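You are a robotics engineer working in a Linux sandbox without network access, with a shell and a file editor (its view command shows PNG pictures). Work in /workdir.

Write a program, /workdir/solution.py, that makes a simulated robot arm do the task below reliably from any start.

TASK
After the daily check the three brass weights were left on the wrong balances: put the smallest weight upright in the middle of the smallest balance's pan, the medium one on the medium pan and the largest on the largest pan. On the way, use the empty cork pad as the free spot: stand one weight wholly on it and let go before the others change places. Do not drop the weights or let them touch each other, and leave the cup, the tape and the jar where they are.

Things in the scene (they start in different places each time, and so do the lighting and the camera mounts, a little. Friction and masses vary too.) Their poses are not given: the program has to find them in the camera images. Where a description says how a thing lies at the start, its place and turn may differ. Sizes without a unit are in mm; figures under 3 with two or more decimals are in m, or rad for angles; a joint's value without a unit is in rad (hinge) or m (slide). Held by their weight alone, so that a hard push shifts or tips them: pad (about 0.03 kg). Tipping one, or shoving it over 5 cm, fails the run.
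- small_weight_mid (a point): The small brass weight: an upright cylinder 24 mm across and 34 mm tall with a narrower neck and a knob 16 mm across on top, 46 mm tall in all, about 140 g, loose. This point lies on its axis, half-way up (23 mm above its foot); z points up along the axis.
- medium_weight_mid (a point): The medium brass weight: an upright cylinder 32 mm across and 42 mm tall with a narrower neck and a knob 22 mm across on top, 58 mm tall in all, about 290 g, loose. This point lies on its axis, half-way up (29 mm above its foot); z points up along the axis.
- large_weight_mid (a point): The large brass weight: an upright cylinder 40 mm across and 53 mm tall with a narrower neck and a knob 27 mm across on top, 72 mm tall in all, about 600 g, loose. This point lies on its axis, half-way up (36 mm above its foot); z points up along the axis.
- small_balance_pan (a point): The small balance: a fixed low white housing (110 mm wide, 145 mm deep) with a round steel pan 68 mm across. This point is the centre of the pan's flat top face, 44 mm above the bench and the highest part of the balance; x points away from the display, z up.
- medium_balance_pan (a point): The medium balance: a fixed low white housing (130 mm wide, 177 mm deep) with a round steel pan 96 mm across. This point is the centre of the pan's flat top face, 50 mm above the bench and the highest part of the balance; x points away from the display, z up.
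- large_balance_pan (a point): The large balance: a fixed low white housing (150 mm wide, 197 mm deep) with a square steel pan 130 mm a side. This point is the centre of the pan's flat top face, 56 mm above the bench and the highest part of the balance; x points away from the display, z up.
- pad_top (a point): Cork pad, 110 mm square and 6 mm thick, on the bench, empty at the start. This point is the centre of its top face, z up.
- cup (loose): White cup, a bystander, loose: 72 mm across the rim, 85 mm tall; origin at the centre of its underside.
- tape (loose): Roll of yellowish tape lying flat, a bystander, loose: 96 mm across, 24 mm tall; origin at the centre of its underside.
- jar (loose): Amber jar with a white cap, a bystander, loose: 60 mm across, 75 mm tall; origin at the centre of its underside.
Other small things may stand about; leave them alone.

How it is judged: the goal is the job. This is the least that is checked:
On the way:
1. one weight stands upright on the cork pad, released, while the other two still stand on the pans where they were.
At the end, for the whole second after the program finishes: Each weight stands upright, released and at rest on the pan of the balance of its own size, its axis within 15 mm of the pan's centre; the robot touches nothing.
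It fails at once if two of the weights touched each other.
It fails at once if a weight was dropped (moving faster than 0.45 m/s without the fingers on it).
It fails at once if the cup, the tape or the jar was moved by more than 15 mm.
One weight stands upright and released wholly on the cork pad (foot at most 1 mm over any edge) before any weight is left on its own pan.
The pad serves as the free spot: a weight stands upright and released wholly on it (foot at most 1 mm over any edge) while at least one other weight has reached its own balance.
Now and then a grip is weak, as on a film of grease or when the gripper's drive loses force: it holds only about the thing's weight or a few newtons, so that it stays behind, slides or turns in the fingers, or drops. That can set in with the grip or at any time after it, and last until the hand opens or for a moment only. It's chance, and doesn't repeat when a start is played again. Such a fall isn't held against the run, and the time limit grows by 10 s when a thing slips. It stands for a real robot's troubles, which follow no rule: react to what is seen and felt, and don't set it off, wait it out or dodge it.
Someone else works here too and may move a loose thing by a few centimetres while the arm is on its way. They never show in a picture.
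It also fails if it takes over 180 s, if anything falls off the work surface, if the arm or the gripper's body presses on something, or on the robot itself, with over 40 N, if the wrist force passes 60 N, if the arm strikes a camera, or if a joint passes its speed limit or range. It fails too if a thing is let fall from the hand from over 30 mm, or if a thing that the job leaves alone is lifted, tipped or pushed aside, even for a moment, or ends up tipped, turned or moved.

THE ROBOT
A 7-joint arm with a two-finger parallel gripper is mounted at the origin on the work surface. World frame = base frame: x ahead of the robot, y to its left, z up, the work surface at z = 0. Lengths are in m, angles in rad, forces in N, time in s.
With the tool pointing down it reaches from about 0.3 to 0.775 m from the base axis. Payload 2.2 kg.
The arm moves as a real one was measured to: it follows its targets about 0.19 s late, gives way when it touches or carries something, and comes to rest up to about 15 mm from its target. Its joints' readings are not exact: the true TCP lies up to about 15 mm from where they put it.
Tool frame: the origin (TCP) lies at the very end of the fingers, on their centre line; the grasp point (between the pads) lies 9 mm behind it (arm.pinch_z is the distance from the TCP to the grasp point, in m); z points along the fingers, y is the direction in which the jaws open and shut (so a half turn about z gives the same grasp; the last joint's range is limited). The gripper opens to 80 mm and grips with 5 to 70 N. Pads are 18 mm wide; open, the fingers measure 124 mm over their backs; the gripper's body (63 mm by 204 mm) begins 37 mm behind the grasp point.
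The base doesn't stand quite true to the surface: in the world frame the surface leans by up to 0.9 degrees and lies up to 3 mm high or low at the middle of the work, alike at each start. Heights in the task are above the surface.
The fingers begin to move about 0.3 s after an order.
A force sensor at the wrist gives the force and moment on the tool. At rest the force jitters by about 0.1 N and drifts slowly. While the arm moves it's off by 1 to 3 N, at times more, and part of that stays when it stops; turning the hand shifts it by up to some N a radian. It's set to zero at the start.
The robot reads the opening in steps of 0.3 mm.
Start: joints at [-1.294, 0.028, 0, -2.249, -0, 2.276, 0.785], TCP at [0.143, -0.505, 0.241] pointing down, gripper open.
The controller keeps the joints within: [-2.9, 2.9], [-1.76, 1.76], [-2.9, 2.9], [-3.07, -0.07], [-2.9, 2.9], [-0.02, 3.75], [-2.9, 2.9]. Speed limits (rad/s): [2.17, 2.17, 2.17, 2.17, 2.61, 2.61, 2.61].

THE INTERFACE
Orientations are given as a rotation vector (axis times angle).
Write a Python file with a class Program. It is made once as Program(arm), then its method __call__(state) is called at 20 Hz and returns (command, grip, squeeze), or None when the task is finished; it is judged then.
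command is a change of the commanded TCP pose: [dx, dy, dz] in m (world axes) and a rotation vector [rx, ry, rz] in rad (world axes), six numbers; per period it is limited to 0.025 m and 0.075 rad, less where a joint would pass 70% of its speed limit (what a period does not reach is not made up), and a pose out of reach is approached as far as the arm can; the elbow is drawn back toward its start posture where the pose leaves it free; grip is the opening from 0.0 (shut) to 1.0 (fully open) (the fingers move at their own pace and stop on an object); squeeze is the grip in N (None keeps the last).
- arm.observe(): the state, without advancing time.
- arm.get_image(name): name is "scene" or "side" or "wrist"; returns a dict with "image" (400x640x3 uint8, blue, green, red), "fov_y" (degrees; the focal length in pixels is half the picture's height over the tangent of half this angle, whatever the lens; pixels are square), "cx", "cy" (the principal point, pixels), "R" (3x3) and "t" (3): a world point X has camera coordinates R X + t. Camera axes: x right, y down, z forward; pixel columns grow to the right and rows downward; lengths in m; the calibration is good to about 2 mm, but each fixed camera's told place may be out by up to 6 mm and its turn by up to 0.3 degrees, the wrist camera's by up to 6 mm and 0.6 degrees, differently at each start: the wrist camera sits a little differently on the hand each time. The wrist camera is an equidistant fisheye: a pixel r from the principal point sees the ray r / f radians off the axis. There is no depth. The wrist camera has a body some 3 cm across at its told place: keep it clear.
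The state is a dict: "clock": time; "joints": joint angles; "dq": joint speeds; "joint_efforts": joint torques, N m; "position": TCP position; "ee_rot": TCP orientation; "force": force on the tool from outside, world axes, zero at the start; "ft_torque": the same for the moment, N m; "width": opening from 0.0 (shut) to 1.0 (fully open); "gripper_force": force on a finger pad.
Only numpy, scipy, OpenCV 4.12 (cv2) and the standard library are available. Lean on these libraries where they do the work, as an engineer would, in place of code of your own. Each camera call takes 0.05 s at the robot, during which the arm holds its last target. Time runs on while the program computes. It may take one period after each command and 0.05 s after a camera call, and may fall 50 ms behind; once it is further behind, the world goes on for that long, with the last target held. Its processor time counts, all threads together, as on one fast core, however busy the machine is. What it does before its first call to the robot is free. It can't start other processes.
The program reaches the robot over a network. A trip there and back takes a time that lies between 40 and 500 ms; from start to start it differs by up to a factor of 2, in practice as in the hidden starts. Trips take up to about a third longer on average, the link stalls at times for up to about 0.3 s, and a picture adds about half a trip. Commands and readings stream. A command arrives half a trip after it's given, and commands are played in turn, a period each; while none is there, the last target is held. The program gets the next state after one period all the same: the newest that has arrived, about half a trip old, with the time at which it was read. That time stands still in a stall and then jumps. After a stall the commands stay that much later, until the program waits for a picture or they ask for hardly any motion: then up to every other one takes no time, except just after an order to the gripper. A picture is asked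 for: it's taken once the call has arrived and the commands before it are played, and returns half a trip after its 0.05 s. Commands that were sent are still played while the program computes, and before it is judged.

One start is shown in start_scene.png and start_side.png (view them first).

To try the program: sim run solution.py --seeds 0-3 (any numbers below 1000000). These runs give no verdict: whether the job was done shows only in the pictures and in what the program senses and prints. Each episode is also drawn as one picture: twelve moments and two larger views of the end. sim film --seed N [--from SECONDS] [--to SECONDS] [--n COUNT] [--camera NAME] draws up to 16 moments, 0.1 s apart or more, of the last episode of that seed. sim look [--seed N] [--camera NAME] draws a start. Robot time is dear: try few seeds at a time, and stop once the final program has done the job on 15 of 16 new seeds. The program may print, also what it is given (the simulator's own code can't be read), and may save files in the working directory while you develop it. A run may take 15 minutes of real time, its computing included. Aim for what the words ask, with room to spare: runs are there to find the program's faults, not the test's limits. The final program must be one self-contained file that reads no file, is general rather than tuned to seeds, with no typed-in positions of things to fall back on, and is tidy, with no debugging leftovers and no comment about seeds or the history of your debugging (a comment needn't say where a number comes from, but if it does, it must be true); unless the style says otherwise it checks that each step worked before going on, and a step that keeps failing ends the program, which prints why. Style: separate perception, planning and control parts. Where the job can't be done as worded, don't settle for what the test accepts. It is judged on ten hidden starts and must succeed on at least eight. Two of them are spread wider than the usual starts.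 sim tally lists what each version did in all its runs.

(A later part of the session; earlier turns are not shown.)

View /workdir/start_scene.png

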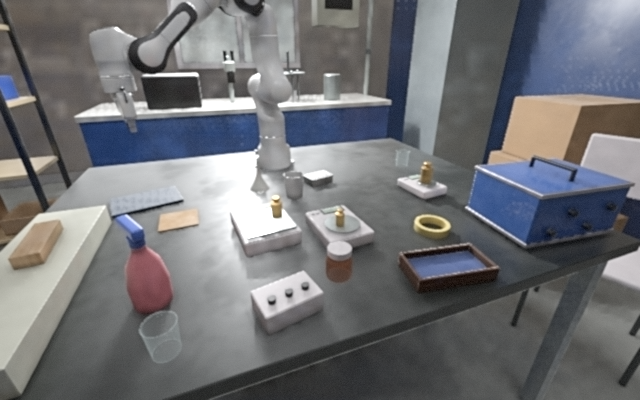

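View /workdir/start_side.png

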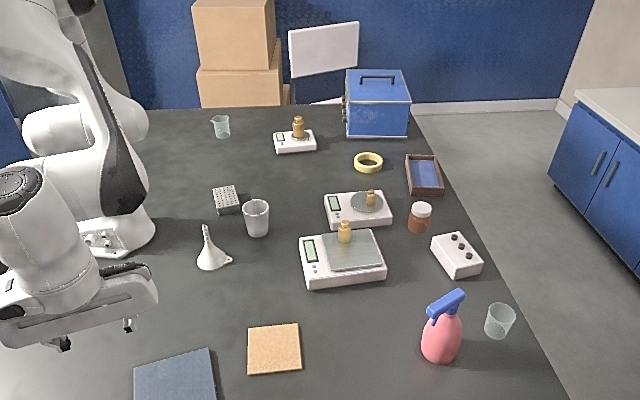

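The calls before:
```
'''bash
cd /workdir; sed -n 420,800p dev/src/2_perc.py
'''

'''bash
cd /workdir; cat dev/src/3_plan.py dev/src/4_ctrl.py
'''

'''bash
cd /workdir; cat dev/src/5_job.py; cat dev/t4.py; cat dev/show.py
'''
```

```text

def standing_guess(view, shape, near):
    """The upright pose closest to a point in which the weight would be all brass; copes with merged patches."""
    steps = np.linspace(-0.048, 0.048, 25)
    shifts = box_corners(steps, steps, (0,))
    skin = np.vstack(weight_solids(shape))[::4] * [0.85, 0.85, 1]
    filled = view.lookup(view.brass | view.hidden, view.project(near + shifts[:, None] + skin)).mean(axis=1)
    return Pose.level(near + shifts[np.argmax(filled - 3 * np.linalg.norm(shifts, axis=1))])


def weight_guesses(view, blob, shape, scene, lying):
    """Poses, on each surface in turn, in which the weight would cover this patch."""
    moments = cv2.moments(blob)
    centroid = np.array([moments["m10"], moments["m01"]]) / moments["m00"]
    for z in scene.surface_levels(view.on_plane(centroid, 0.05)):
        foot = view.on_plane(centroid, z + 0.5 * shape.height) - 0.5 * shape.height * UP
        if scene.is_surface(foot):
            yield Pose.level(foot)
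        middle = view.on_plane(centroid, z + shape.radius)
        if lying and scene.is_surface(middle - shape.radius * UP):
            direction = plane_rectangle(view, blob, z + shape.radius)[3]
            for yaw in (direction, direction + np.pi):
                pose = Pose(middle, Rotation.from_euler("yz", (np.pi / 2, yaw)).as_matrix())
                yield Pose(pose.out(-0.45 * shape.height * UP), pose.R)


def overlap(view, shape, pose):
    """How well the weight would fill the brass that is seen at and closely around it, 0 to 1."""
    model = weight_mask(view, shape, pose)
    margin = int(0.6 * view.focal * shape.radius / np.linalg.norm(pose.p - view.camera.p))
    patch = view.brass & grown(model, margin) & ~view.hidden
    model &= ~view.hidden & (view.brass | ~view.glare)
    return np.count_nonzero(model & patch) / max(np.count_nonzero(model | patch), 200)


def find_weight(view, name, scene, near, radius, lying=False):
    """The weight's pose within radius of a point, and how well that fits the picture (0 to 1)."""
    shape, best = WEIGHTS[name], (None, 0.0)
    others = [weight_middle(other, pose) for other, pose in scene.weights.items() if other != name]
    guesses = [Pose.level(near), standing_guess(view, shape, near)]
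    closed = cv2.morphologyEx(np.uint8(view.brass), cv2.MORPH_CLOSE, np.ones((5, 5), np.uint8))
    for blob in view.blobs(closed > 0, 80):
        guesses += weight_guesses(view, blob, shape, scene, lying)
    for guess in guesses:
        if flat_distance(guess.p, near) > radius or overlap(view, shape, guess) < 0.3:
            continue
        turn = 1e-4 if is_upright(guess) else 0.2
        pose, support = fit_outline(view, weight_outline(shape), guess, (0.008, 0.008, 0.001, 0.004, 0.004, turn),
                                    (12, 8, 5, 3), view.hidden)
        score = 0.7 * overlap(view, shape, pose) + 0.3 * support
        if score > best[1] and all(flat_distance(weight_middle(name, pose), p) > 0.035 for p in others):
            best = pose, score
    return best


def find_weights_on_pans(views, scene):
    """Tell by size which weight stands on which pan."""
    scores, poses = np.zeros((len(WEIGHTS), len(BALANCES))), {}
    for column, (pan, balance) in enumerate(scene.balances.items()):
        for view in sorted(views, key=lambda v: flat_distance(v.tool.p, balance.p))[:2]:
            pose, support = fit_balance(view, pan, balance)
            local = Scene({pan: pose if support > 0.5 else balance}, scene.pad)
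            view.discount_cork(scene.pad)
            for row, name in enumerate(WEIGHTS):
                pose, score = find_weight(view, name, local, local.spot(pan), 1.5 * BALANCES[pan].pan_half)
                if score > scores[row, column]:
                    scores[row, column], poses[name, column] = score, pose
    weights = {}
    for name, row, column in zip(WEIGHTS, *linear_sum_assignment(scores, maximize=True)):
        if scores[row, column] < 0.55:
            raise StepFailed(f"the {name} weight was not found on a pan")
        weights[name] = poses[name, column]
    return weights


def fit_held_weight(view, name, in_hand):
    """The held weight's pose in the tool frame, allowing for its having slid or turned; None if it is not seen."""
    shape, best = WEIGHTS[name], (None, 0.55)
    for slide, turn in ((0, 0), (0.012, 0), (0.024, 0), (0.006, 0.3), (0.006, -0.3)):
        guess = view.tool @ Pose(np.zeros(3), Rotation.from_euler("y", turn).as_matrix()) @ in_hand
        guess.p = guess.p - slide * UP
        pose, support = fit_outline(view, weight_outline(shape), guess, (0.002, 0.002, 0.008, 0.04, 0.04, 1e-4),
                                    (16, 10, 6, 4), view.hidden)
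        if support > best[1]:
            best = view.tool.inverse() @ pose, support + 0.08
        if support > 0.85:
            break
    return best[0]


# ---- The scene as a whole ----

CELL, TALLEST = 0.01, 0.27
GRID_X, GRID_Y = np.arange(0.15, 0.95, CELL), np.arange(-0.75, 0.75, CELL)
GRID = np.stack(np.meshgrid(GRID_X, GRID_Y, [0.0], indexing="ij"), axis=-1)[:, :, 0]


def cell_of(point):
    index = np.rint((np.asarray(point)[..., :2] - (GRID_X[0], GRID_Y[0])) / CELL).astype(int)
    return tuple(np.moveaxis(np.clip(index, 0, np.array(GRID.shape[:2]) - 1), -1, 0))


def bench_mask(view):
    """Bare bench: the large colourless regions that no edge encloses."""
    gy, gx = np.gradient(cv2.GaussianBlur(np.log(view.grey + 10), (0, 0), 0.8))
    smooth = (np.hypot(gx, gy) < 0.028) & (view.chroma < 0.12) & ~view.hidden
    labels, count = ndimage.label(ndimage.binary_opening(smooth, iterations=2))
    index = np.arange(count + 1)
    areas = np.bincount(labels.ravel())
    dark = ndimage.mean(view.grey, labels, index) < 1.6 * np.median(view.grey[smooth])
    return grown(((areas > 2500) & dark & (index > 0))[labels], 2)


def carve_heights(views):
    """How high things may stand in each cell: a point is empty if cameras see bare bench through it.

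    Low down two cameras must agree, because a grey cup or funnel can pass for bench in one picture.
    """
    levels = np.arange(0.005, 0.18, 0.015)
    points = GRID[:, :, None] + levels[:, None] * UP
    votes = sum(view.lookup(bench_mask(view), view.project(points)).astype(int) for view in views)
    solid_levels = np.cumprod(votes < np.where(levels < 0.11, 2, 1), axis=2).sum(axis=2)
    return ndimage.grey_opening(np.r_[0, levels + 0.01][solid_levels], size=2)


class Scene:
    """What is known about the bench: the balances, the pad, the weights and the height of all else."""

    def __init__(self, balances, pad):
        self.balances, self.pad = balances, pad
        self.weights = {}
        self.clutter = np.zeros(GRID.shape[:2])

    def spot(self, place):
        """The centre of the top face of a pan or of the pad."""
        return self.pad.out(PAD_TOP * UP) if place == "pad" else self.balances[place].out(BALANCES[place].pan_top * UP)

    def covers(self, place, points, margin=0.0):
        """Whether points lie over a pan or the pad, grown by margin."""
        local = np.abs((self.pad if place == "pad" else self.balances[place]).into(points)[..., :2])
        if place == "pad":
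            return local.max(axis=-1) < PAD_HALF + margin
        shape = BALANCES[place]
        return (local.max(axis=-1) if shape.square else np.linalg.norm(local, axis=-1)) < shape.pan_half + margin

    def over_housing(self, name, points, margin=0.0):
        shape, local = BALANCES[name], self.balances[name].into(points)
        return ((np.abs(local[..., 0] - shape.back + shape.depth / 2) < shape.depth / 2 + margin)
                & (np.abs(local[..., 1]) < shape.width / 2 + margin))

    def places_near(self, point):
        return ([name for name in self.balances if self.over_housing(name, point, 0.015)]
                + ["pad"] * bool(self.covers("pad", point, 0.06)))

    def bench_z(self, points):
        """Height of the bench, taken from the nearest of the things that stand on it."""
        feet = np.array([pose.p for pose in (*self.balances.values(), self.pad)])
        nearness = 1 / (((np.asarray(points)[..., None, :2] - feet[:, :2]) ** 2).sum(axis=-1) ** 2 + 1e-9)
        return nearness @ feet[:, 2] / nearness.sum(axis=-1)

    def surface_z(self, points, margin=0.0):
        """Height of the known surface (bench, pad, housing or pan) under points."""
        z = np.where(self.covers("pad", points, margin), self.spot("pad")[2], self.bench_z(points))
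        for name, pose in self.balances.items():
            z = np.where(self.over_housing(name, points, margin), pose.p[2] + BALANCES[name].housing_top, z)
            z = np.where(self.covers(name, points, margin), self.spot(name)[2], z)
        return z

    def surface_levels(self, point):
        levels = [self.bench_z(point)]
        if self.covers("pad", point, 0.08):
            levels.append(self.spot("pad")[2])
        for name, pose in self.balances.items():
            if self.over_housing(name, point, 0.05):
                levels += [self.spot(name)[2], pose.p[2] + BALANCES[name].housing_top]
        return levels

    def is_surface(self, point):
        return any(abs(self.surface_z(point, margin) - point[2]) < 0.003 for margin in (-0.006, 0.006))

    def map_clutter(self, views):
        self.clutter = carve_heights(views)
        known = np.any([self.over_housing(name, GRID, 0.015) for name in self.balances], axis=0)
        self.clutter[known | self.covers("pad", GRID, 0.015)] = 0
        # Things may overhang their foot: a cup's rim a little, a spray bottle's head more (and its top is unsure).
        self.clutter[self.clutter > 0.16] = TALLEST
        for height, cells in ((0.065, 3), (0.16, 7)):
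            tall = np.where(self.clutter > height, self.clutter, 0)
            disc = cv2.getStructuringElement(cv2.MORPH_ELLIPSE, (cells, cells))
            self.clutter = np.maximum(self.clutter, cv2.dilate(tall, disc))
        self.clutter[np.any([self.covers(place, GRID) for place in (*self.balances, "pad")], axis=0)] = 0

    def things(self, without=None, clutter=True):
        """Height map of everything that must not be touched, one weight left out."""
        heights = self.clutter * clutter
        for name, pose in self.weights.items():
            if name != without:
                shape = WEIGHTS[name]
                reach = shape.radius if is_upright(pose) else 0.65 * shape.height
                cells = np.linalg.norm((GRID - weight_middle(name, pose))[..., :2], axis=-1) < reach + CELL / 2
                heights[cells] = np.maximum(heights[cells], pose.out(np.vstack(weight_solids(shape)))[:, 2].max())
        return heights

    def heights(self, without=None, clutter=True):
        return np.maximum(self.things(without, clutter), self.surface_z(GRID))
```

```text
# ======================================================================================================
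# Planning
# ======================================================================================================

FOOT_CLEARANCE = 0.030
HAND_CLEARANCE = 0.020
REACH = (0.32, 0.76)
# The hand's yaw, counted from the direction in which the arm points, that keeps the last joint in range.
YAW_RANGE = (-1.8, 3.3)
# A fallen weight is stood up by swinging the hand from one pitch to the other. At these distances from the
# base, and these yaws for the second pitch, the joints stay in range.
LEAN_TO_PICK, LEAN_TO_STAND = -0.6, 0.9
LEANING_REACH, LEANING_YAWS = (0.44, 0.66), np.array([1.7, 1.35, 2.05])

# Tool poses (x, y, z, yaw, pitch) from which the wrist camera sees all of the bench within reach.
SURVEY_POSES = [(0.46, -0.40, 0.36, -0.2, 0.2), (0.53, -0.14, 0.36, 0.0, 0.2),
                (0.53, 0.14, 0.36, 0.0, 0.2), (0.46, 0.40, 0.36, 0.2, 0.2)]


def heading(point):
    return np.arctan2(point[1], point[0])


def usable_yaw(yaw, point):
    return np.clip(yaw, heading(point) + YAW_RANGE[0], heading(point) + YAW_RANGE[1])


def opening_for(name):
    return 2 * WEIGHTS[name].radius + 0.036


def stands_on(scene, name, place, tolerance):
    pose = scene.weights[name]
    return is_upright(pose) and flat_distance(pose.p, scene.spot(place)) < tolerance


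def is_free(scene, place, name):
    """Whether no weight but this one is on or right next to the place."""
    return not any(scene.covers(place, weight_middle(other, pose), 0.015)
                   for other, pose in scene.weights.items() if other != name)


def next_move(scene, pad_used, tolerance):
    """The next weight and where it goes, or None when all are home.

    The largest weight takes the pad: it is gripped highest, which keeps the hand clear of the bench.
    """
    misplaced = [name for name in reversed(WEIGHTS) if not stands_on(scene, name, name, tolerance)]
    if not misplaced:
        return None
    if pad_used:
        # The weight on the pad goes last.
        for name in sorted(misplaced, key=lambda n: bool(scene.covers("pad", scene.weights[n].p))):
            if is_free(scene, name, name):
                return name, name
    for name in misplaced:
        if is_free(scene, "pad", name) and not (pad_used and scene.covers("pad", scene.weights[name].p)):
            return name, "pad"
    raise StepFailed("neither a pan nor the pad is free")


# A box in the tool frame; bottom and top are measured back from the TCP.
Part = namedtuple("Part", "x0 x1 half_y bottom top")


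def hand_parts(opening):
    """Fingertips, fingers, gripper body, camera, flange and wrist."""
    return [Part(-0.009, 0.009, opening / 2 + 0.015, 0.0, 0.020),
            Part(-0.012, 0.012, opening / 2 + 0.024, 0.020, BODY_BEHIND_TCP),
            Part(-0.032, 0.032, 0.102, BODY_BEHIND_TCP, 0.12), Part(0.030, 0.095, 0.022, 0.074, 0.11),
            Part(-0.050, 0.050, 0.050, 0.12, 0.18), Part(-0.070, 0.070, 0.080, 0.18, 0.30)]


def distance_to_part(offsets, yaw, part):
    local = Pose.level((0, 0, 0), yaw).into(offsets)
    return np.hypot(np.maximum(np.maximum(part.x0 - local[..., 0], local[..., 0] - part.x1), 0),
                    np.maximum(np.abs(local[..., 1]) - part.half_y, 0))


def side_clearance(heights, tcp, yaw, opening):
    """The level distance from the hand at this pose to the nearest thing that reaches up to it."""
    clearance, close = 0.1, np.hypot(GRID[..., 0] - tcp[0], GRID[..., 1] - tcp[1]) < 0.2
    for part in hand_parts(opening):
        tall = GRID[close & (heights > tcp[2] + part.bottom - 0.006)]
        clearance = distance_to_part(tall - tcp, yaw, part).min(initial=clearance)
    return clearance


def choose_yaw(scene, name, stops, current):
    """One yaw for the hand at all these TCP positions: well clear of things, and with little turning."""
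    headings = [heading(stop) for stop in stops]
    # The carved heights err on the high side, so the things that are known for sure count a second time.
    maps = scene.heights(name), scene.heights(name, clutter=False)

    def cost(yaw):
        tight = sum(max(0, 1 - side_clearance(heights, stop, yaw, opening_for(name)) / 0.06) ** 2
                    for stop in stops for heights in maps)
        return 4 * tight + 0.1 * abs(yaw - current) + 0.1 * abs(yaw - np.mean(headings))
    return min(np.arange(max(headings) + YAW_RANGE[0], min(headings) + YAW_RANGE[1], 0.15), key=cost)


def lowest_safe_z(heights, parts, yaws, margin):
    """Map of the lowest TCP height at which these parts, at any of the yaws, pass over everything."""
    steps = np.arange(-15, 16) * CELL
    offsets = box_corners(steps, steps, (0,)).reshape(len(steps), len(steps), 3)
    safe = np.zeros(heights.shape)
    for part in parts:
        footprint = np.any([distance_to_part(offsets, yaw, part) <= margin for yaw in yaws], axis=0)
        safe = np.maximum(safe, cv2.dilate(heights, np.uint8(footprint)) - part.bottom + HAND_CLEARANCE)
    return safe


def transit_height(scene, start, goal, yaws, held=None):
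    """The TCP height at which the open hand can go straight from start to goal while it turns."""
    safe = lowest_safe_z(scene.heights(held), hand_parts(FULL_OPENING), np.linspace(*yaws, 9), 0.02)
    return safe[cell_of(np.linspace(start, goal, 80))].max() + 0.005


def plan_carry(scene, name, start, goal, yaw, hang):
    """A low, level path for the hand with a weight whose foot is hang below the TCP.

    It stays wide of the other weights and the bystanders, so that a weight that slips would not hit them.
    """
    radius = WEIGHTS[name].radius
    load = Part(-radius, radius, radius, HAND_CLEARANCE - FOOT_CLEARANCE - hang, 0.0)
    safe = lowest_safe_z(scene.heights(name), hand_parts(2 * radius) + [load], [yaw], 0.02)
    ends = max(safe[cell_of(start)], safe[cell_of(goal)])
    gap = ndimage.distance_transform_edt(scene.things(name) < 0.015) * CELL
    reach = np.hypot(GRID[..., 0], GRID[..., 1])
    cost = (1 + 40 * np.maximum(safe - ends, 0) + 12 * np.maximum(1 - gap / 0.11, 0) ** 2
            + 50 * ((reach < REACH[0]) | (reach > REACH[1]))).ravel()
    cells = np.arange(cost.size).reshape(safe.shape)
    links = [(cells[1:], cells[:-1], 1), (cells[:, 1:], cells[:, :-1], 1),
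             (cells[1:, 1:], cells[:-1, :-1], 2 ** 0.5), (cells[1:, :-1], cells[:-1, 1:], 2 ** 0.5)]
    a, b = (np.concatenate([link[i].ravel() for link in links]) for i in (0, 1))
    lengths = np.concatenate([np.full(link[0].size, link[2]) for link in links])
    graph = sparse.csr_matrix((lengths * (cost[a] + cost[b]), (a, b)), shape=(cost.size,) * 2)
    _, toward_goal = dijkstra(graph, directed=False, indices=cells[cell_of(goal)], return_predecessors=True)
    route = [cells[cell_of(start)]]
    while toward_goal[route[-1]] >= 0:
        route.append(toward_goal[route[-1]])
    path = np.vstack([start, GRID.reshape(-1, 3)[route[1:-1]], goal])
    padded = np.pad(path, ((15, 15), (0, 0)), mode="reflect", reflect_type="odd")
    path = ndimage.gaussian_filter1d(padded, 3.5, axis=0)[15:-15]
    path[:, 2] = safe[cell_of(path)].max()
    return path


def hand_fits(scene, things, target, opening):
    """Whether the hand, which may be leaning, is clear of everything at this target."""
    def span(low, high, step):
        return np.linspace(low, high, int((high - low) / step) + 2)

    for part in hand_parts(opening):
        finger = part.bottom < BODY_BEHIND_TCP
        across = span(-part.half_y, part.half_y, 0.005 if finger else 0.018)
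        points = tool_pose(target).out(box_corners(span(part.x0, part.x1, 0.03),
                                                   across[np.abs(across) > opening / 2] if finger else across,
                                                   -span(part.bottom, part.top, 0.03)))
        floor = np.maximum(scene.surface_z(points, 0.003 if finger else 0.008), things[cell_of(points)])
        if np.any(points[:, 2] < floor + (0.001 if finger else 0.004)):
            return False
    return True


def free_spot(scene, name, stances_at, reach=LEANING_REACH):
    """A level spot near the weight, off the balances and clear of everything, where the hand has room.

    stances_at(spot) gives alternatives, each a list of (TCP height, yaw, pitch) that must all fit.
    Returns the spot, and the yaw and pitch of the chosen alternative's first stance.
    """
    size = int(2 * (WEIGHTS[name].radius + 0.015) / CELL) | 1
    surface, things = scene.surface_z(GRID), ndimage.maximum_filter(scene.things(name), 3)
    level = ndimage.maximum_filter(surface, size) - ndimage.minimum_filter(surface, size) < 0.003
    clear = ndimage.distance_transform_edt((things < 0.015) & (surface < 0.025)) * CELL > 0.045
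    distance = np.hypot(GRID[..., 0], GRID[..., 1])
    spots = (GRID + surface[..., None] * UP)[level & clear & (distance > reach[0]) & (distance < reach[1])]
    for spot in spots[np.linalg.norm((spots - scene.weights[name].p)[:, :2], axis=1).argsort()][::4]:
        for stances in stances_at(spot):
            if all(hand_fits(scene, things, (*(spot + height * UP), yaw, pitch), opening_for(name) + 0.01)
                   for height, yaw, pitch in stances):
                return spot, *stances[0][1:]
    raise StepFailed("there is no free spot to set it down")


def yaws_toward(direction, point):
    """The usable yaws, at this point, that turn the tool's x axis in this direction or very nearly."""
    turns = direction + 2 * np.pi * np.arange(-2, 3)
    return [usable_yaw(yaw, point) for yaw in turns if abs(usable_yaw(yaw, point) - yaw) < 0.1]


def spot_to_stand(scene, name):
    """Where a lying weight, gripped with the hand leaning over its knob, can be stood up."""
    return free_spot(scene, name, lambda spot: [[(0.012, heading(spot) + yaw, LEAN_TO_STAND)] for yaw in LEANING_YAWS])


def spot_to_lay(scene, name, axis_from_yaw):
    """Where and how to lay a lying weight so that the hand can then lean over its knob."""
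    return free_spot(scene, name, lambda spot: [
        [(0.007, yaw, 0.0), (0.009, axis, LEAN_TO_PICK)]
        for axis in heading(spot) + np.arange(1.7, -1.5, -0.5) for yaw in yaws_toward(axis - axis_from_yaw, spot)])


def lying_grasp(scene, name):
    """How to grip a weight that lies on its side: target (x, y, z, yaw, pitch), opening, and width when gripped.

    Best is to lean over the knob, so that swinging the hand over stands the weight up. Failing that it is
    gripped across from straight above, or, if it has rolled against something, end to end.
    """
    shape, pose, things = WEIGHTS[name], scene.weights[name], scene.things(name)
    lift = max(0.017 - shape.radius, 0) * UP
    side, middle = pose.out(max(shape.height - 0.032, 0.02) * UP) + lift, pose.out(shape.height / 2 * UP) + lift
    axis, across = heading(pose.R[:, 2]), 2 * shape.radius
    options = [(side, axis, LEAN_TO_PICK, across)] if np.hypot(*side[:2]) < LEANING_REACH[1] else []
    options += [(side, axis + turn, 0.0, across) for turn in (0, np.pi)]
    options += [(middle, axis + turn, pitch, shape.height)
                for pitch in (0.0, 0.35, 0.55) for turn in (np.pi / 2, -np.pi / 2)]
    for pinch, direction, pitch, width in options:
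        for yaw in yaws_toward(direction, pinch):
            target = np.r_[pinch, yaw, pitch]
            target[:3] = tool_pose(target).out(PINCH_BEHIND_TCP * UP)
            for opening in np.minimum((width + 0.036, width + 0.02), FULL_OPENING):
                if hand_fits(scene, things, target, opening):
                    return target, opening, width
    raise StepFailed("it lies where the fingers cannot get at it")


# ======================================================================================================
# Control
# ======================================================================================================

PERIOD = 0.05
SQUEEZE = 45.0
ARM_STIFFNESS = 700.0
CONTACT_FORCE, BUMP_FORCE = 13.0, 22.0
Pace = namedtuple("Pace", "speed acceleration")
TRAVEL, CARRY, NEAR = Pace(0.40, 0.9), Pace(0.20, 0.45), Pace(0.08, 0.3)
LIFT_OFF, TOUCH = Pace(0.03, 0.2), Pace(0.018, 0.2)
# rad/s. The wrist's joints turn up to three times as fast as the hand pitches.
YAW_SPEED, PITCH_SPEED = 1.0, 0.4
# The freedoms in which the trim works: it must not wind up against a contact.
ALL_AXES, ALL_BUT_Z, NO_AXES = np.ones(6), np.array([1, 1, 0, 1, 1, 1]), np.zeros(6)


def pose_step(start, end):
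    return np.r_[end.p - start.p, Rotation.from_matrix(end.R @ start.R.T).as_rotvec()]


class Hand:
    """Moves the tool and the fingers. The methods that take time are generators of commands.

    The arm sags and sticks short of its targets, so a slow integral trim is added to what is commanded.
    """

    def __init__(self, arm):
        self.arm = arm
        self.state = arm.observe()
        self.sent = self.pose
        self.target = np.r_[self.sent.p, self.sent.yaw, 0.0]
        self.trim = np.zeros(6)
        self.trimming = ALL_AXES
        self.opening = FULL_OPENING
        self.watch = None
        self._targets = deque(maxlen=30)
        self._forces = deque([np.zeros(3)], maxlen=6)
        self._trips = deque([0.2], maxlen=7)
        self._last_bump = -np.inf

    @property
    def pose(self):
        return Pose(np.array(self.state["position"]), Rotation.from_rotvec(self.state["ee_rot"]).as_matrix())

    @property
    def width(self):
        return self.state["width"] * FULL_OPENING

    @property
    def clock(self):
        return self.state["clock"]

    @property
    def delay(self):
        """Time from giving a command to reading its effect."""
        return 0.3 + float(np.median(self._trips))

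    def force(self, samples=6):
        return np.mean(list(self._forces)[-samples:], axis=0)

    def squeeze_is_weak(self):
        return self.state["gripper_force"] < 0.85 * SQUEEZE

    def picture(self, camera):
        before = self.arm.observe()["clock"]
        shot = self.arm.get_image(camera)
        self.state = self.arm.observe()
        self._trips.append(max(self.clock - before - PERIOD, 0) / 1.5)
        return shot

    def tick(self):
        """Send one command and take in the next state. A hard bump, or the watch, ends the step."""
        wanted = tool_pose(self.target)
        self._targets.append(wanted)
        commanded = wanted.nudged(self.trim)
        step = pose_step(self.sent, commanded)
        step /= max(1, np.linalg.norm(step[:3]) / 0.024, np.linalg.norm(step[3:]) / 0.07)
        self.sent = self.sent.nudged(step)
        clock = self.clock
        self.state = yield step.tolist(), self.opening / FULL_OPENING, SQUEEZE
        if self.clock > clock:
            self._forces.append(np.array(self.state["force"]))
            force = np.linalg.norm(self.force(2))
            if force < CONTACT_FORCE:
                self._update_trim()
            elif force > BUMP_FORCE and self.clock > self._last_bump + 2.0:
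                self._last_bump = self.clock
                self.target[:2] = self.pose.p[:2]
                self.give_way()
                raise StepFailed("the hand met something")
        if self.watch:
            self.watch()

    def _update_trim(self):
        """Integrate only the error that the delay cannot explain: what lies outside the recent targets."""
        recent = list(self._targets)[-int(self.delay / PERIOD) - 2:]
        pose = self.pose
        errors = np.array([pose_step(pose, recent[i]) for i in (0, len(recent) // 2, -1)])
        error = np.clip(0, errors.min(axis=0), errors.max(axis=0))
        limit = np.repeat((0.025, 0.12), 3)
        trim = self.trim + self.trimming * 0.6 * PERIOD / self.delay * np.clip(error, -limit / 3, limit / 3)
        self.trim = np.clip(trim, -limit, limit)
        # More than sag and friction can explain is motion that the controller left out: send it again.
        self.sent = self.sent.nudged(self.trim - trim)

    def wait(self, seconds, until=None):
        """Hold the target. Returns whether the condition came true."""
        for _ in range(int(np.ceil(seconds / PERIOD))):
            yield from self.tick()
            if until and until():
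                return True
        return False

    def settle(self, tolerance, until=lambda: False):
        """Wait a while for the TCP to be at its target and nearly still. Returns whether the condition holds."""
        seen = deque(maxlen=3)

        def there():
            if not seen or self.clock > seen[-1][0]:
                seen.append((self.clock, self.pose.p))
            return (len(seen) == 3 and np.linalg.norm(seen[-1][1] - self.target[:3]) < tolerance
                    and np.linalg.norm(seen[-1][1] - seen[0][1]) < 0.6 * tolerance)
        yield from self.wait(self.delay + 1.4, lambda: there() or until())
        return until()

    def follow(self, waypoints, pace, until=None):
        """Go through the waypoints with a smooth speed profile. Returns whether the condition stopped it."""
        path = np.vstack([self.target, waypoints])
        steps = np.diff(path, axis=0)
        last_joint = steps[:, 3] - np.diff(heading(path.T))
        times = np.max([np.linalg.norm(steps[:, :3], axis=1) / pace.speed, np.abs(steps[:, 4]) / PITCH_SPEED,
                        np.abs(steps[:, 3]) / YAW_SPEED, np.abs(last_joint) / (1.3 * YAW_SPEED)], axis=0)
        along = np.r_[0, np.cumsum(times + 1e-9)]
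        ramp = max(pace.speed / pace.acceleration, 0.3)
        ramp = min(ramp, np.sqrt(along[-1] * ramp))
        cruise = np.ones(int(max(along[-1], ramp) / PERIOD) + 1)
        speeds = np.convolve(cruise, np.hanning(int(1.3 * ramp / PERIOD) + 3)[1:-1])
        for reached in np.cumsum(speeds) / speeds.sum() * along[-1]:
            self.target = np.array([np.interp(reached, along, column) for column in path.T])
            yield from self.tick()
            if until and until():
                return True
        return False

    def move(self, position, pace, yaw=None, pitch=None, until=None):
        goal = np.r_[position, self.target[3] if yaw is None else yaw, self.target[4] if pitch is None else pitch]
        return (yield from self.follow([goal], pace, until))

    def move_z(self, z, pace, until=None):
        return (yield from self.move((*self.target[:2], z), pace, until=until))

    def travel(self, goal, height, pace):
        """Go up to at least this height, across, and down to the goal, rounding the corners from above."""
        corners = [self.target.copy(), self.target.copy(), np.array(goal, float), np.array(goal, float)]
        for end, corner in ((0, 1), (3, 2)):
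            corners[corner][2] = max(corners[end][2], height + 0.008)
        lengths = np.linalg.norm(np.diff(corners, axis=0) * [1, 1, 1, 0.3, 0.3], axis=1)
        path = np.vstack([np.linspace(a, b, int(length / 0.005) + 1, endpoint=False)
                          for a, b, length in zip(corners, corners[1:], lengths)] + [corners[-1]])
        padded = np.pad(path, ((12, 12), (0, 0)), mode="reflect", reflect_type="odd")
        yield from self.follow(ndimage.gaussian_filter1d(padded, 3, axis=0)[12:-12], pace)

    def pushed(self, newtons):
        """A condition: the force on the tool has changed by this much from what it is now."""
        start = self.force()
        return lambda: np.linalg.norm(self.force(2) - start) > newtons

    def take_load(self, mass):
        """Allow in advance for the sag under a load."""
        self.trim[2] = max(self.trim[2], 0) + 9.81 * mass / ARM_STIFFNESS

    def give_way(self):
        """Stop pressing down: take the height that the tool has as its target."""
        self.target[2], self.trim[2] = self.pose.p[2], 0.0
        self._targets.clear()

    def open(self, opening):
        self.opening = opening
        if not (yield from self.wait(self.delay + 2.0, lambda: self.width > opening - 0.004)):
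            raise StepFailed("the fingers did not open")

    def close(self):
        """Shut the fingers until they press on something or on each other. Returns the width between them."""
        self.opening, widths = 0.0, deque(maxlen=4)

        def stopped():
            if not widths or self.clock > widths[-1][0]:
                widths.append((self.clock, self.width))
            pressing = self.state["gripper_force"] > 0.5 or self.width < 0.002
            return pressing and len(widths) == 4 and widths[0][1] - self.width < 0.0005
        yield from self.wait(self.delay + 1.8, stopped)
        return self.width
```

```text
# ======================================================================================================
# The job
# ======================================================================================================

TIME_LIMIT = 180.0
TRIES = 4
GOOD_FIT = 0.65


class GripLost(StepFailed):
    """The fingers are no longer on the weight's cylinder."""


class GripWeak(StepFailed):
    """The fingers are still on the weight, but their squeeze has fallen."""


class Job:
    """The steps of the job, each checked before the next; like the hand's methods they generate commands."""

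    def __init__(self, arm):
        self.hand = Hand(arm)
        self.camera = None
        self.scene = None
        self.pad_used = False
        self.in_hand = None

    def report(self, message):
        print(f"[{self.hand.clock:5.1f} s] {message}")

    def run(self):
        try:
            yield from self.survey()
            yield from self.sort_weights()
            self.report("done: each weight stands in the middle of its own pan")
        except StepFailed as failure:
            self.report(f"giving up: {failure}")

    def sort_weights(self):
        """Move weights until all are home, then look at each once more, since someone may have moved one."""
        tries, confirmed = Counter(), set()
        while True:
            # A weight that is a little off centre is set right only while there is time for it.
            time_left = TIME_LIMIT - self.hand.clock
            move = next_move(self.scene, self.pad_used, 0.009 if time_left > 40 else 0.013)
            unconfirmed = [name for name in WEIGHTS if name not in confirmed]
            if move is None and not unconfirmed:
                return
            if move is None and time_left < 8:
                self.report("no time is left for a last look at: " + ", ".join(unconfirmed))
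                return
            unconfirmed.sort(key=lambda n: flat_distance(self.scene.spot(n), self.hand.target))
            name = move[0] if move else unconfirmed[0]
            step = move or (name, "check")
            tries[step] += 1
            if tries[step] > TRIES:
                raise StepFailed(f"the {name} weight was not seen in its place after {TRIES} tries")
            try:
                if move:
                    confirmed.clear()
                    yield from self.transfer(*move)
                else:
                    yield from self.check_standing(name, name)
                confirmed.add(name)
            except StepFailed as failure:
                self.report(f"{name} weight: {failure}")
                yield from self.recover(name)

    # ---- Looking ----

    def look(self):
        return self.camera.view(self.hand.picture("wrist"), self.hand.width)

    def survey(self):
        """Photograph the bench from above; find the camera's mount, the things, and what is in the way."""
        hand = self.hand
        fixed = [View(hand.picture(name)) for name in ("scene", "side")]
        shots = [hand.picture("wrist")]
        self.camera = WristCamera(shots[0], hand.pose)
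        poses = np.array(SURVEY_POSES)
        for _ in range(2):
            for pose in poses:
                yield from hand.travel(pose, 0.28, TRAVEL)
                yield from hand.wait(0.3)
                shots.append(hand.picture("wrist"))
            try:
                if self.camera.calibrate(shots) < 0.5:
                    raise StepFailed("the fingertips were not found in the wrist pictures")
                views = [self.camera.view(shot) for shot in shots]
                self.scene = Scene(find_balances(views), survey_pad(views))
                self.scene.weights = find_weights_on_pans(views, self.scene)
                self.scene.map_clutter(fixed + views)
                return
            except StepFailed as failure:
                self.report(f"survey: {failure}")
                poses = poses[::-1] * [1, 0.75, 1, 1, 0] + [-0.03, 0, 0, 0.5, 0]
        raise StepFailed("the bench could not be surveyed")

    def measure_place(self, view, place, covered):
        """Measure a balance or the pad again in this view. Returns whether it was recognised."""
        scene = self.scene
        if place == "pad":
            pose, support = find_pad(view, scene.pad, covered)
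            if support > 0.6:
                scene.pad = pose
            return support > 0.6
        pose = refind_balance(view, place, scene.balances[place])
        scene.balances[place] = pose or scene.balances[place]
        return pose is not None

    def locate(self, name, radius, place=None, between_fingers=False):
        """Find the weight in a new picture, within radius of where it was. Returns whether it was found.

        What it stands on is measured in the same picture; if a place is named, that has to succeed too.
        """
        view, scene = self.look(), self.scene
        near = scene.weights[name].p.copy()
        if not between_fingers:
            covered = grown(weight_mask(view, WEIGHTS[name], scene.weights[name]), 8)
            measured = [p for p in scene.places_near(near) if self.measure_place(view, p, covered)]
            if place is not None and place not in measured:
                return False
            near[2] = scene.surface_z(near)
        view.discount_cork(scene.pad)
        pose, score = find_weight(view, name, scene, near, radius, lying=not between_fingers)
        if score > GOOD_FIT:
            scene.weights[name] = pose
        return score > GOOD_FIT

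    def check_standing(self, name, place):
        """Look from above at the weight and its place together; from further off if the first look fails."""
        spot = self.scene.spot(place)
        for shift, turn in (((0, 0, WEIGHTS[name].height + 0.04), 0), ((-0.03, 0, 0.17), 0.8)):
            yaw = self.hand.target[3]
            yield from self.go_to(spot + shift, usable_yaw(yaw + turn * np.sign(heading(spot) + 0.7 - yaw), spot))
            yield from self.hand.settle(0.012)
            if self.locate(name, 0.09, place) and is_upright(self.scene.weights[name]):
                offset = flat_distance(self.scene.weights[name].p, self.scene.spot(place))
                where = "the pad" if place == "pad" else "its pan"
                self.report(f"the {name} weight stands {1e3 * offset:.1f} mm from the centre of {where}")
                return
        raise StepFailed("it was not seen standing in its place")

    def search(self, name):
        """Find a weight that is not where it should be: first from above that place, then all over the bench."""
        hand, last = self.hand, self.scene.weights[name].p
        above = (*(last[:2] * min(1, 0.72 / np.hypot(*last[:2]))), 0.21, usable_yaw(hand.target[3], last), 0.0)
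        for pose in [above] + sorted(SURVEY_POSES, key=lambda p: flat_distance(p, last)):
            yield from self.go_to(pose[:3], *pose[3:])
            yield from hand.settle(0.006)
            if self.locate(name, 0.25 if pose is above else 1.0):
                return
        raise StepFailed(f"the {name} weight is nowhere to be seen")

    # ---- Moving a weight ----

    def go_to(self, position, yaw, pitch=0.0):
        """Take the empty hand over everything to a pose."""
        hand = self.hand
        height = transit_height(self.scene, hand.target[:3], position, (hand.target[3], yaw))
        if abs(hand.target[4]) > 0.3:
            yield from hand.move_z(max(height, hand.target[2]) + 0.02, CARRY)
            yield from hand.move(hand.target[:3], CARRY, pitch=0.0)
        yield from hand.travel((*position, yaw, pitch), height, TRAVEL)

    def transfer(self, name, place):
        """Take a weight from wherever it is to a pan or the pad, and check that it stands there."""
        scene, hand, shape = self.scene, self.hand, WEIGHTS[name]
        for _ in range(2):
            if not is_upright(scene.weights[name]):
                yield from self.stand_up(name)
        if not is_upright(scene.weights[name]):
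            raise StepFailed("it could not be stood up")
        stops = [foot + shape.grip_height * UP for foot in (scene.weights[name].p, scene.spot(place))]
        yaw = choose_yaw(scene, name, stops, hand.target[3])
        yield from self.reach_for(name, yaw)
        yield from self.grip(name, 2 * shape.radius)
        source = scene.weights[name].p.copy()
        try:
            yield from self.carry(name, place)
        except (GripLost, GripWeak) as trouble:
            self.report(f"{name} weight: {trouble}")
            if not (yield from self.set_down_at_once(name, source, place)):
                raise StepFailed("it has to be gripped anew")
        yield from hand.move_z(scene.weights[name].p[2] + shape.height + 0.02, CARRY)
        yield from self.check_standing(name, place)
        if place == "pad":
            if not scene.covers("pad", scene.weights[name].p, -shape.radius - 0.005):
                raise StepFailed("it does not stand wholly on the pad")
            self.pad_used = True

    def reach_for(self, name, yaw):
        """Line up above the weight and go down until it stands between the pads."""
        scene, hand, shape = self.scene, self.hand, WEIGHTS[name]
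        hand.opening = opening_for(name)
        hover = (shape.height + 0.025) * UP
        yield from self.go_to(scene.weights[name].p + hover, yaw)
        for _ in range(TRIES):
            yield from hand.settle(0.004)
            if not self.locate(name, 0.09) or not is_upright(scene.weights[name]):
                raise StepFailed("it does not stand where it was seen")
            if flat_distance(scene.weights[name].p, hand.target) < 0.007:
                break
            yield from hand.move(scene.weights[name].p + hover, CARRY)
        else:
            raise StepFailed("the hand could not be lined up above it")

        for _ in range(TRIES):
            if (yield from self.descend(scene.weights[name].p + shape.grip_height * UP)):
                raise StepFailed("the hand touched something on its way down")
            if not self.locate(name, 0.03, between_fingers=True):
                raise StepFailed("it is not between the fingers")
            error = hand.pose.into(scene.weights[name].p + shape.grip_height * UP)
            if np.any(np.abs(error) > (0.02, 0.012, 0.02)):
                raise StepFailed("it was moved while the hand came down")
            if np.all(np.abs(error) < (0.0028, 0.003, 0.004)):
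                return
        if np.any(np.abs(error) > 0.006):
            raise StepFailed("the fingers could not be centred on it")

    def descend(self, position):
        """Take the open hand down to a position. Returns whether it touched something and stopped there."""
        hand = self.hand
        touched = hand.pushed(5.0)
        if (yield from hand.move(position, NEAR, until=touched)) or (yield from hand.settle(0.002, touched)):
            hand.give_way()
            return True
        return False

    def grip(self, name, expected_width):
        """Close on the weight and check the width and the squeeze."""
        hand, shape = self.hand, WEIGHTS[name]
        hand.trimming, opening = NO_AXES, hand.opening
        for _ in range(2):
            width = yield from hand.close()
            if abs(width - expected_width) > 0.004:
                raise StepFailed(f"the fingers closed to {1e3 * width:.0f} mm")
            if (yield from hand.wait(0.3, lambda: not hand.squeeze_is_weak())):
                self.in_hand = hand.pose.inverse() @ self.scene.weights[name]
                self.in_hand.p[1] -= self.in_hand.out(shape.height / 2 * UP)[1]
                hand.take_load(shape.mass)
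                hand.trimming = ALL_AXES
                return
            self.report(f"{name} weight: the squeeze is weak, gripping again")
            yield from hand.open(opening)
        raise StepFailed("the squeeze stays weak")

    def watch_grip(self, name, squeeze):
        """From now on, stop as soon as the fingers close further or, if asked, their squeeze falls."""
        hand, width = self.hand, self.hand.width

        def watch():
            if hand.width < width - 0.003:
                hand.watch = None
                raise GripLost("it slipped in the fingers")
            self.scene.weights[name] = hand.pose @ self.in_hand
            if squeeze and hand.squeeze_is_weak():
                hand.watch = None
                raise GripWeak("the squeeze has become weak")
        hand.watch = watch

    def check_hold(self, name, view):
        """Update the weight's pose in the hand if it has slid or turned. Returns whether it has."""
        seen = fit_held_weight(view, name, self.in_hand)
        moved = seen is not None and (np.linalg.norm(seen.p - self.in_hand.p) > 0.007
                                      or seen.R[:, 2] @ self.in_hand.R[:, 2] < np.cos(0.12))
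        if moved:
            self.report(f"{name} weight: it has shifted in the fingers")
            self.in_hand = seen
        return moved

    def tcp_for(self, foot):
        """Where the TCP must be for the held weight's foot to be at this point."""
        return foot - tool_pose(self.hand.target).R @ self.in_hand.p

    def carry(self, name, place):
        """Lift the weight, take it to its place and put it down in the middle."""
        scene, hand = self.scene, self.hand
        yaw = hand.target[3]
        path = plan_carry(scene, name, hand.target[:3], scene.spot(place), yaw, self.in_hand.p[2])
        self.watch_grip(name, squeeze=True)
        yield from hand.move_z(hand.target[2] + 0.012, LIFT_OFF)
        yield from hand.move_z(path[0, 2], NEAR)
        yield from hand.settle(0.01)
        view = self.look()
        view.discount_cork(scene.pad)
        if self.check_hold(name, view):
            raise GripWeak("it does not follow the hand")
        yield from hand.follow(np.c_[path, np.tile((yaw, 0), (len(path), 1))], CARRY)
        clearance = FOOT_CLEARANCE
        for _ in range(TRIES):
            yield from hand.move(self.tcp_for(scene.spot(place) + clearance * UP), NEAR)
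            yield from hand.settle(0.005)
            view = self.look()
            covered = grown(weight_mask(view, WEIGHTS[name], view.tool @ self.in_hand), 12)
            seen = self.measure_place(view, place, covered)
            view.discount_cork(scene.pad)
            self.check_hold(name, view)
            if not seen:
                clearance += 0.025
            elif flat_distance(self.tcp_for(scene.spot(place)), hand.target) < 0.012:
                break
        else:
            raise StepFailed("its place was not recognised from above")
        yield from self.put_down(name, scene.spot(place))

    def put_down(self, name, foot):
        """Set the weight down with the centre of its foot at this point, and let go."""
        hand = self.hand
        try:
            yield from self.lower(name, foot)
        except GripLost:
            yield from self.catch_knob(name)
            yield from self.lower(name, foot)
        hand.watch, hand.trimming = None, NO_AXES
        pose = hand.pose @ self.in_hand
        self.scene.weights[name] = Pose.level((*pose.p[:2], foot[2])) if is_upright(pose) else pose
        self.in_hand = None
        yield from hand.open(opening_for(name) if is_upright(pose) else min(hand.width + 0.036, FULL_OPENING))
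        hand.trimming = ALL_AXES

    def lower(self, name, foot):
        """Go down until the surface bears the weight."""
        hand = self.hand
        self.watch_grip(name, squeeze=False)
        load = hand.force()[2]

        def height():
            return (hand.pose @ self.in_hand).p[2] - foot[2]

        def borne():
            # Well above the surface a rise in force is more likely the sensor's error, so more is asked for.
            return hand.force(2)[2] - load > 0.7 * 9.81 * WEIGHTS[name].mass + (1.8 if height() < 0.007 else 6.0)

        above = self.tcp_for(foot + 0.01 * UP)
        above[2] = min(above[2], hand.target[2])
        hand.trimming = ALL_AXES
        landed = (yield from hand.move(above, NEAR, until=borne)) or (yield from hand.settle(0.0025, borne))
        hand.trimming = ALL_BUT_Z
        landed = (landed or (yield from hand.move(self.tcp_for(foot - 0.03 * UP), TOUCH, until=borne))
                  or (yield from hand.wait(hand.delay, borne)))
        hand.give_way()
        # A weight that slides in the fingers lands without pressing back; then only the height tells.
        if height() > (0.022 if landed else 0.0):
            raise StepFailed("something stopped the hand above the surface" if landed else "no surface was felt")

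    # ---- Putting things right ----

    def catch_knob(self, name):
        """The cylinder has slid out of the fingers: see whether they have closed on the knob."""
        shape = WEIGHTS[name]
        if (yield from self.hand.close()) < 0.6 * shape.knob_radius:
            raise StepFailed("it fell out of the fingers")
        self.in_hand.p = -(shape.height - 0.008) * self.in_hand.R[:, 2]

    def set_down_at_once(self, name, source, place):
        """The grip is failing: put the weight on the nearest level spot. Returns whether that is its place."""
        scene, hand, shape = self.scene, self.hand, WEIGHTS[name]
        hand.trimming = ALL_AXES
        if hand.width < 2 * shape.radius - 0.004:
            yield from self.catch_knob(name)
        here = hand.target[:3].copy()
        spots = [source, scene.spot(place)]
        if min(flat_distance(spot, here) for spot in spots) > 0.05:
            stance = (shape.grip_height, hand.target[3], 0.0)
            spots.append(free_spot(scene, name, lambda point: [[stance]], REACH)[0])
        nearest = np.argmin([flat_distance(spot, here) for spot in spots])
        if flat_distance(spots[nearest], here) > 0.02:
            self.watch_grip(name, squeeze=False)
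            path = plan_carry(scene, name, here, spots[nearest], hand.target[3], self.in_hand.p[2])
            yield from hand.move_z(max(path[0, 2], here[2]), NEAR)
            yield from hand.follow(np.c_[path[:, :2], np.tile(hand.target[2:], (len(path), 1))], CARRY)
            yield from hand.settle(0.012)
        yield from self.put_down(name, spots[nearest])
        return nearest == 1

    def recover(self, name):
        """Get the hand empty and clear, and find the weight again."""
        hand = self.hand
        hand.watch, hand.trimming = None, ALL_AXES
        if self.in_hand is not None and (yield from hand.close()) > 0.6 * WEIGHTS[name].knob_radius:
            stance = (0.012, *hand.target[3:])
            try:
                yield from self.carry_high(name, *free_spot(self.scene, name, lambda spot: [[stance]]))
            except StepFailed:
                hand.watch, hand.trimming = None, ALL_AXES
                if (yield from hand.close()) > 0.6 * WEIGHTS[name].knob_radius:
                    raise
        self.in_hand = None
        yield from hand.open(max(opening_for(name), hand.opening))
        yield from self.search(name)

    def stand_up(self, name):
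        """Grip a lying weight and swing it upright. If the hand cannot lean there, first lay it where it can."""
        scene, hand = self.scene, self.hand
        self.report(f"{name} weight: it lies on its side")
        for _ in range(TRIES):
            target, hand.opening, width = lying_grasp(scene, name)
            yield from self.go_to(target[:3] + 0.085 * UP, target[3])
            yield from hand.settle(0.004)
            if not self.locate(name, 0.09) or is_upright(scene.weights[name]):
                raise StepFailed("it does not lie where it was seen")
            target, hand.opening, width = lying_grasp(scene, name)
            if abs(target[3] - hand.target[3]) < 0.3 and flat_distance(target, hand.target) < 0.02:
                break
        else:
            raise StepFailed("it does not lie still")
        yield from hand.move(target[:3] + 0.07 * UP, NEAR, *target[3:])
        yield from hand.settle(0.003)
        if (yield from self.descend(target[:3])) and hand.pose.p[2] > target[2] + 0.007:
            raise StepFailed("the hand touched something on its way down")
        yield from self.grip(name, width)
        if target[4] == LEAN_TO_PICK:
            yield from self.carry_high(name, *spot_to_stand(scene, name))
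        else:
            axis_from_yaw = heading(scene.weights[name].R[:, 2]) - target[3]
            yield from self.carry_high(name, *spot_to_lay(scene, name, axis_from_yaw))
        yield from self.search(name)

    def carry_high(self, name, spot, yaw, pitch):
        """Take the held weight over everything to a spot, turn the hand there, and set the weight down."""
        hand, shape = self.hand, WEIGHTS[name]
        height = transit_height(self.scene, hand.target[:3], spot, (hand.target[3], yaw), name) + 0.045
        self.watch_grip(name, squeeze=False)
        yield from hand.move_z(height, CARRY)
        yield from hand.move((*spot[:2], height), CARRY, yaw, min(pitch, 0.0))
        yield from hand.move(hand.target[:3], CARRY, pitch=pitch)
        axis = tool_pose(hand.target).R @ self.in_hand.R[:, 2]
        foot = spot + shape.radius * np.hypot(*axis[:2]) * UP - 0.5 * shape.height * axis * [1, 1, 0]
        yield from hand.settle(0.012)
        yield from self.put_down(name, foot)


class Program:
    def __init__(self, arm):
        self.job = Job(arm)
        self.steps = None

    def __call__(self, state):
        try:
            if self.steps is None:
                self.job.hand.state = state
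                self.steps = self.job.run()
                return next(self.steps)
            return self.steps.send(state)
        except StopIteration:
            return None
import pickle,glob,time,sys
exec(open('solution.py').read())
np.set_printoptions(precision=1,suppress=True,linewidth=170)
R=[]
for f in (['dev/data/r_%s.pkl'%t for t in sys.argv[1:]] or sorted(glob.glob('dev/data/r_*.pkl'))):
    D=pickle.load(open(f,'rb'));S=D['shots'];st=S[2]['state']
    cam=WristCamera(S[2]['shot'],Pose(st['position'],Rotation.from_rotvec(st['ee_rot']).as_matrix()));W=[s['shot'] for s in S[2:7]]
    t0=time.time();m=cam.calibrate(W);V=[cam.view(w) for w in W]
    L=[];_l=linear_sum_assignment
    def linear_sum_assignment(a,**k): L.append(a.round(2));return _l(a,**k)
    sc=Scene(find_balances(V),survey_pad(V));sc.weights=find_weights_on_pans(V,sc);sc.map_clutter([View(S[0]['shot']),View(S[1]['shot'])]+V);linear_sum_assignment=_l
    sup=[];E=[];print('t',time.time()-t0)
    for s in S[7:]:
        if 'args' in s:
            A=pickle.loads(s['args']);v=cam.view(s['shot'],s['state']['width']*.08)
            for n,p in A['bal'].items():
                if A['lying'] and flat_distance(p[0],A['near'])<.06: 
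                    r0=refind_balance(v,n,Pose(*p));sup.append(round(float(fit_balance(v,n,r0)[1]),2) if r0 else 0)
                    sh=np.random.randn(3)*[1,1,.1];r1=refind_balance(v,n,Pose(p[0]+unit(sh)*np.random.uniform(.005,.035),p[1]));E.append(np.linalg.norm(r1.out(.05*UP)-r0.out(.05*UP))*1e3 if r1 and r0 else 99)
    print(f[-8:-4],'cal %.2f'%m,'bal',[np.sort(c)[::-1][:2].tolist() for c in L[0].T],'w',[np.sort(c)[::-1][:2].tolist() for c in L[1].T],'close',min(sup),np.median(sup),'\n',np.array(E))
    R.append(cv2.resize(cv2.applyColorMap(np.uint8(np.clip(sc.heights()/.25,0,1)*255)[::-1,::-1],cv2.COLORMAP_TURBO),None,fx=4,fy=4,interpolation=0))
while len(R)%3:R.append(R[0]*0)
cv2.imwrite('/workdir/dev/b.png',np.vstack([np.hstack(R[i:i+3]) for i in range(0,len(R),3)]))
import pickle,sys,cv2,numpy as np
D=pickle.load(open('/workdir/dev/data/r_%s.pkl'%sys.argv[1],'rb'))
if len(sys.argv)==2 or sys.argv[2]=='all': print('\n'.join(D['ev']))
idx=[int(a) for a in sys.argv[2:] if a!='all'] or range(3,len(D['shots']))
ims=[]
for i in idx:
    s=D['shots'][i];im=s['shot']['image'].copy()
    for P,c in s['draw']:
        for p in P: cv2.circle(im,tuple(np.round(p).astype(int)),1,c,-1)
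    if len(idx)>9: im=im[:,130:510].copy()
    cv2.putText(im,'%d %.1f'%(i,s['state']['clock']),(5,20),0,.6,(0,255,255),2);ims.append(im)
n=5 if len(idx)>9 else 3
while len(ims)%n: ims.append(ims[0]*0)
cv2.imwrite('/workdir/dev/a.png',np.vstack([np.hstack(ims[i:i+n]) for i in range(0,len(ims),n)]))
```

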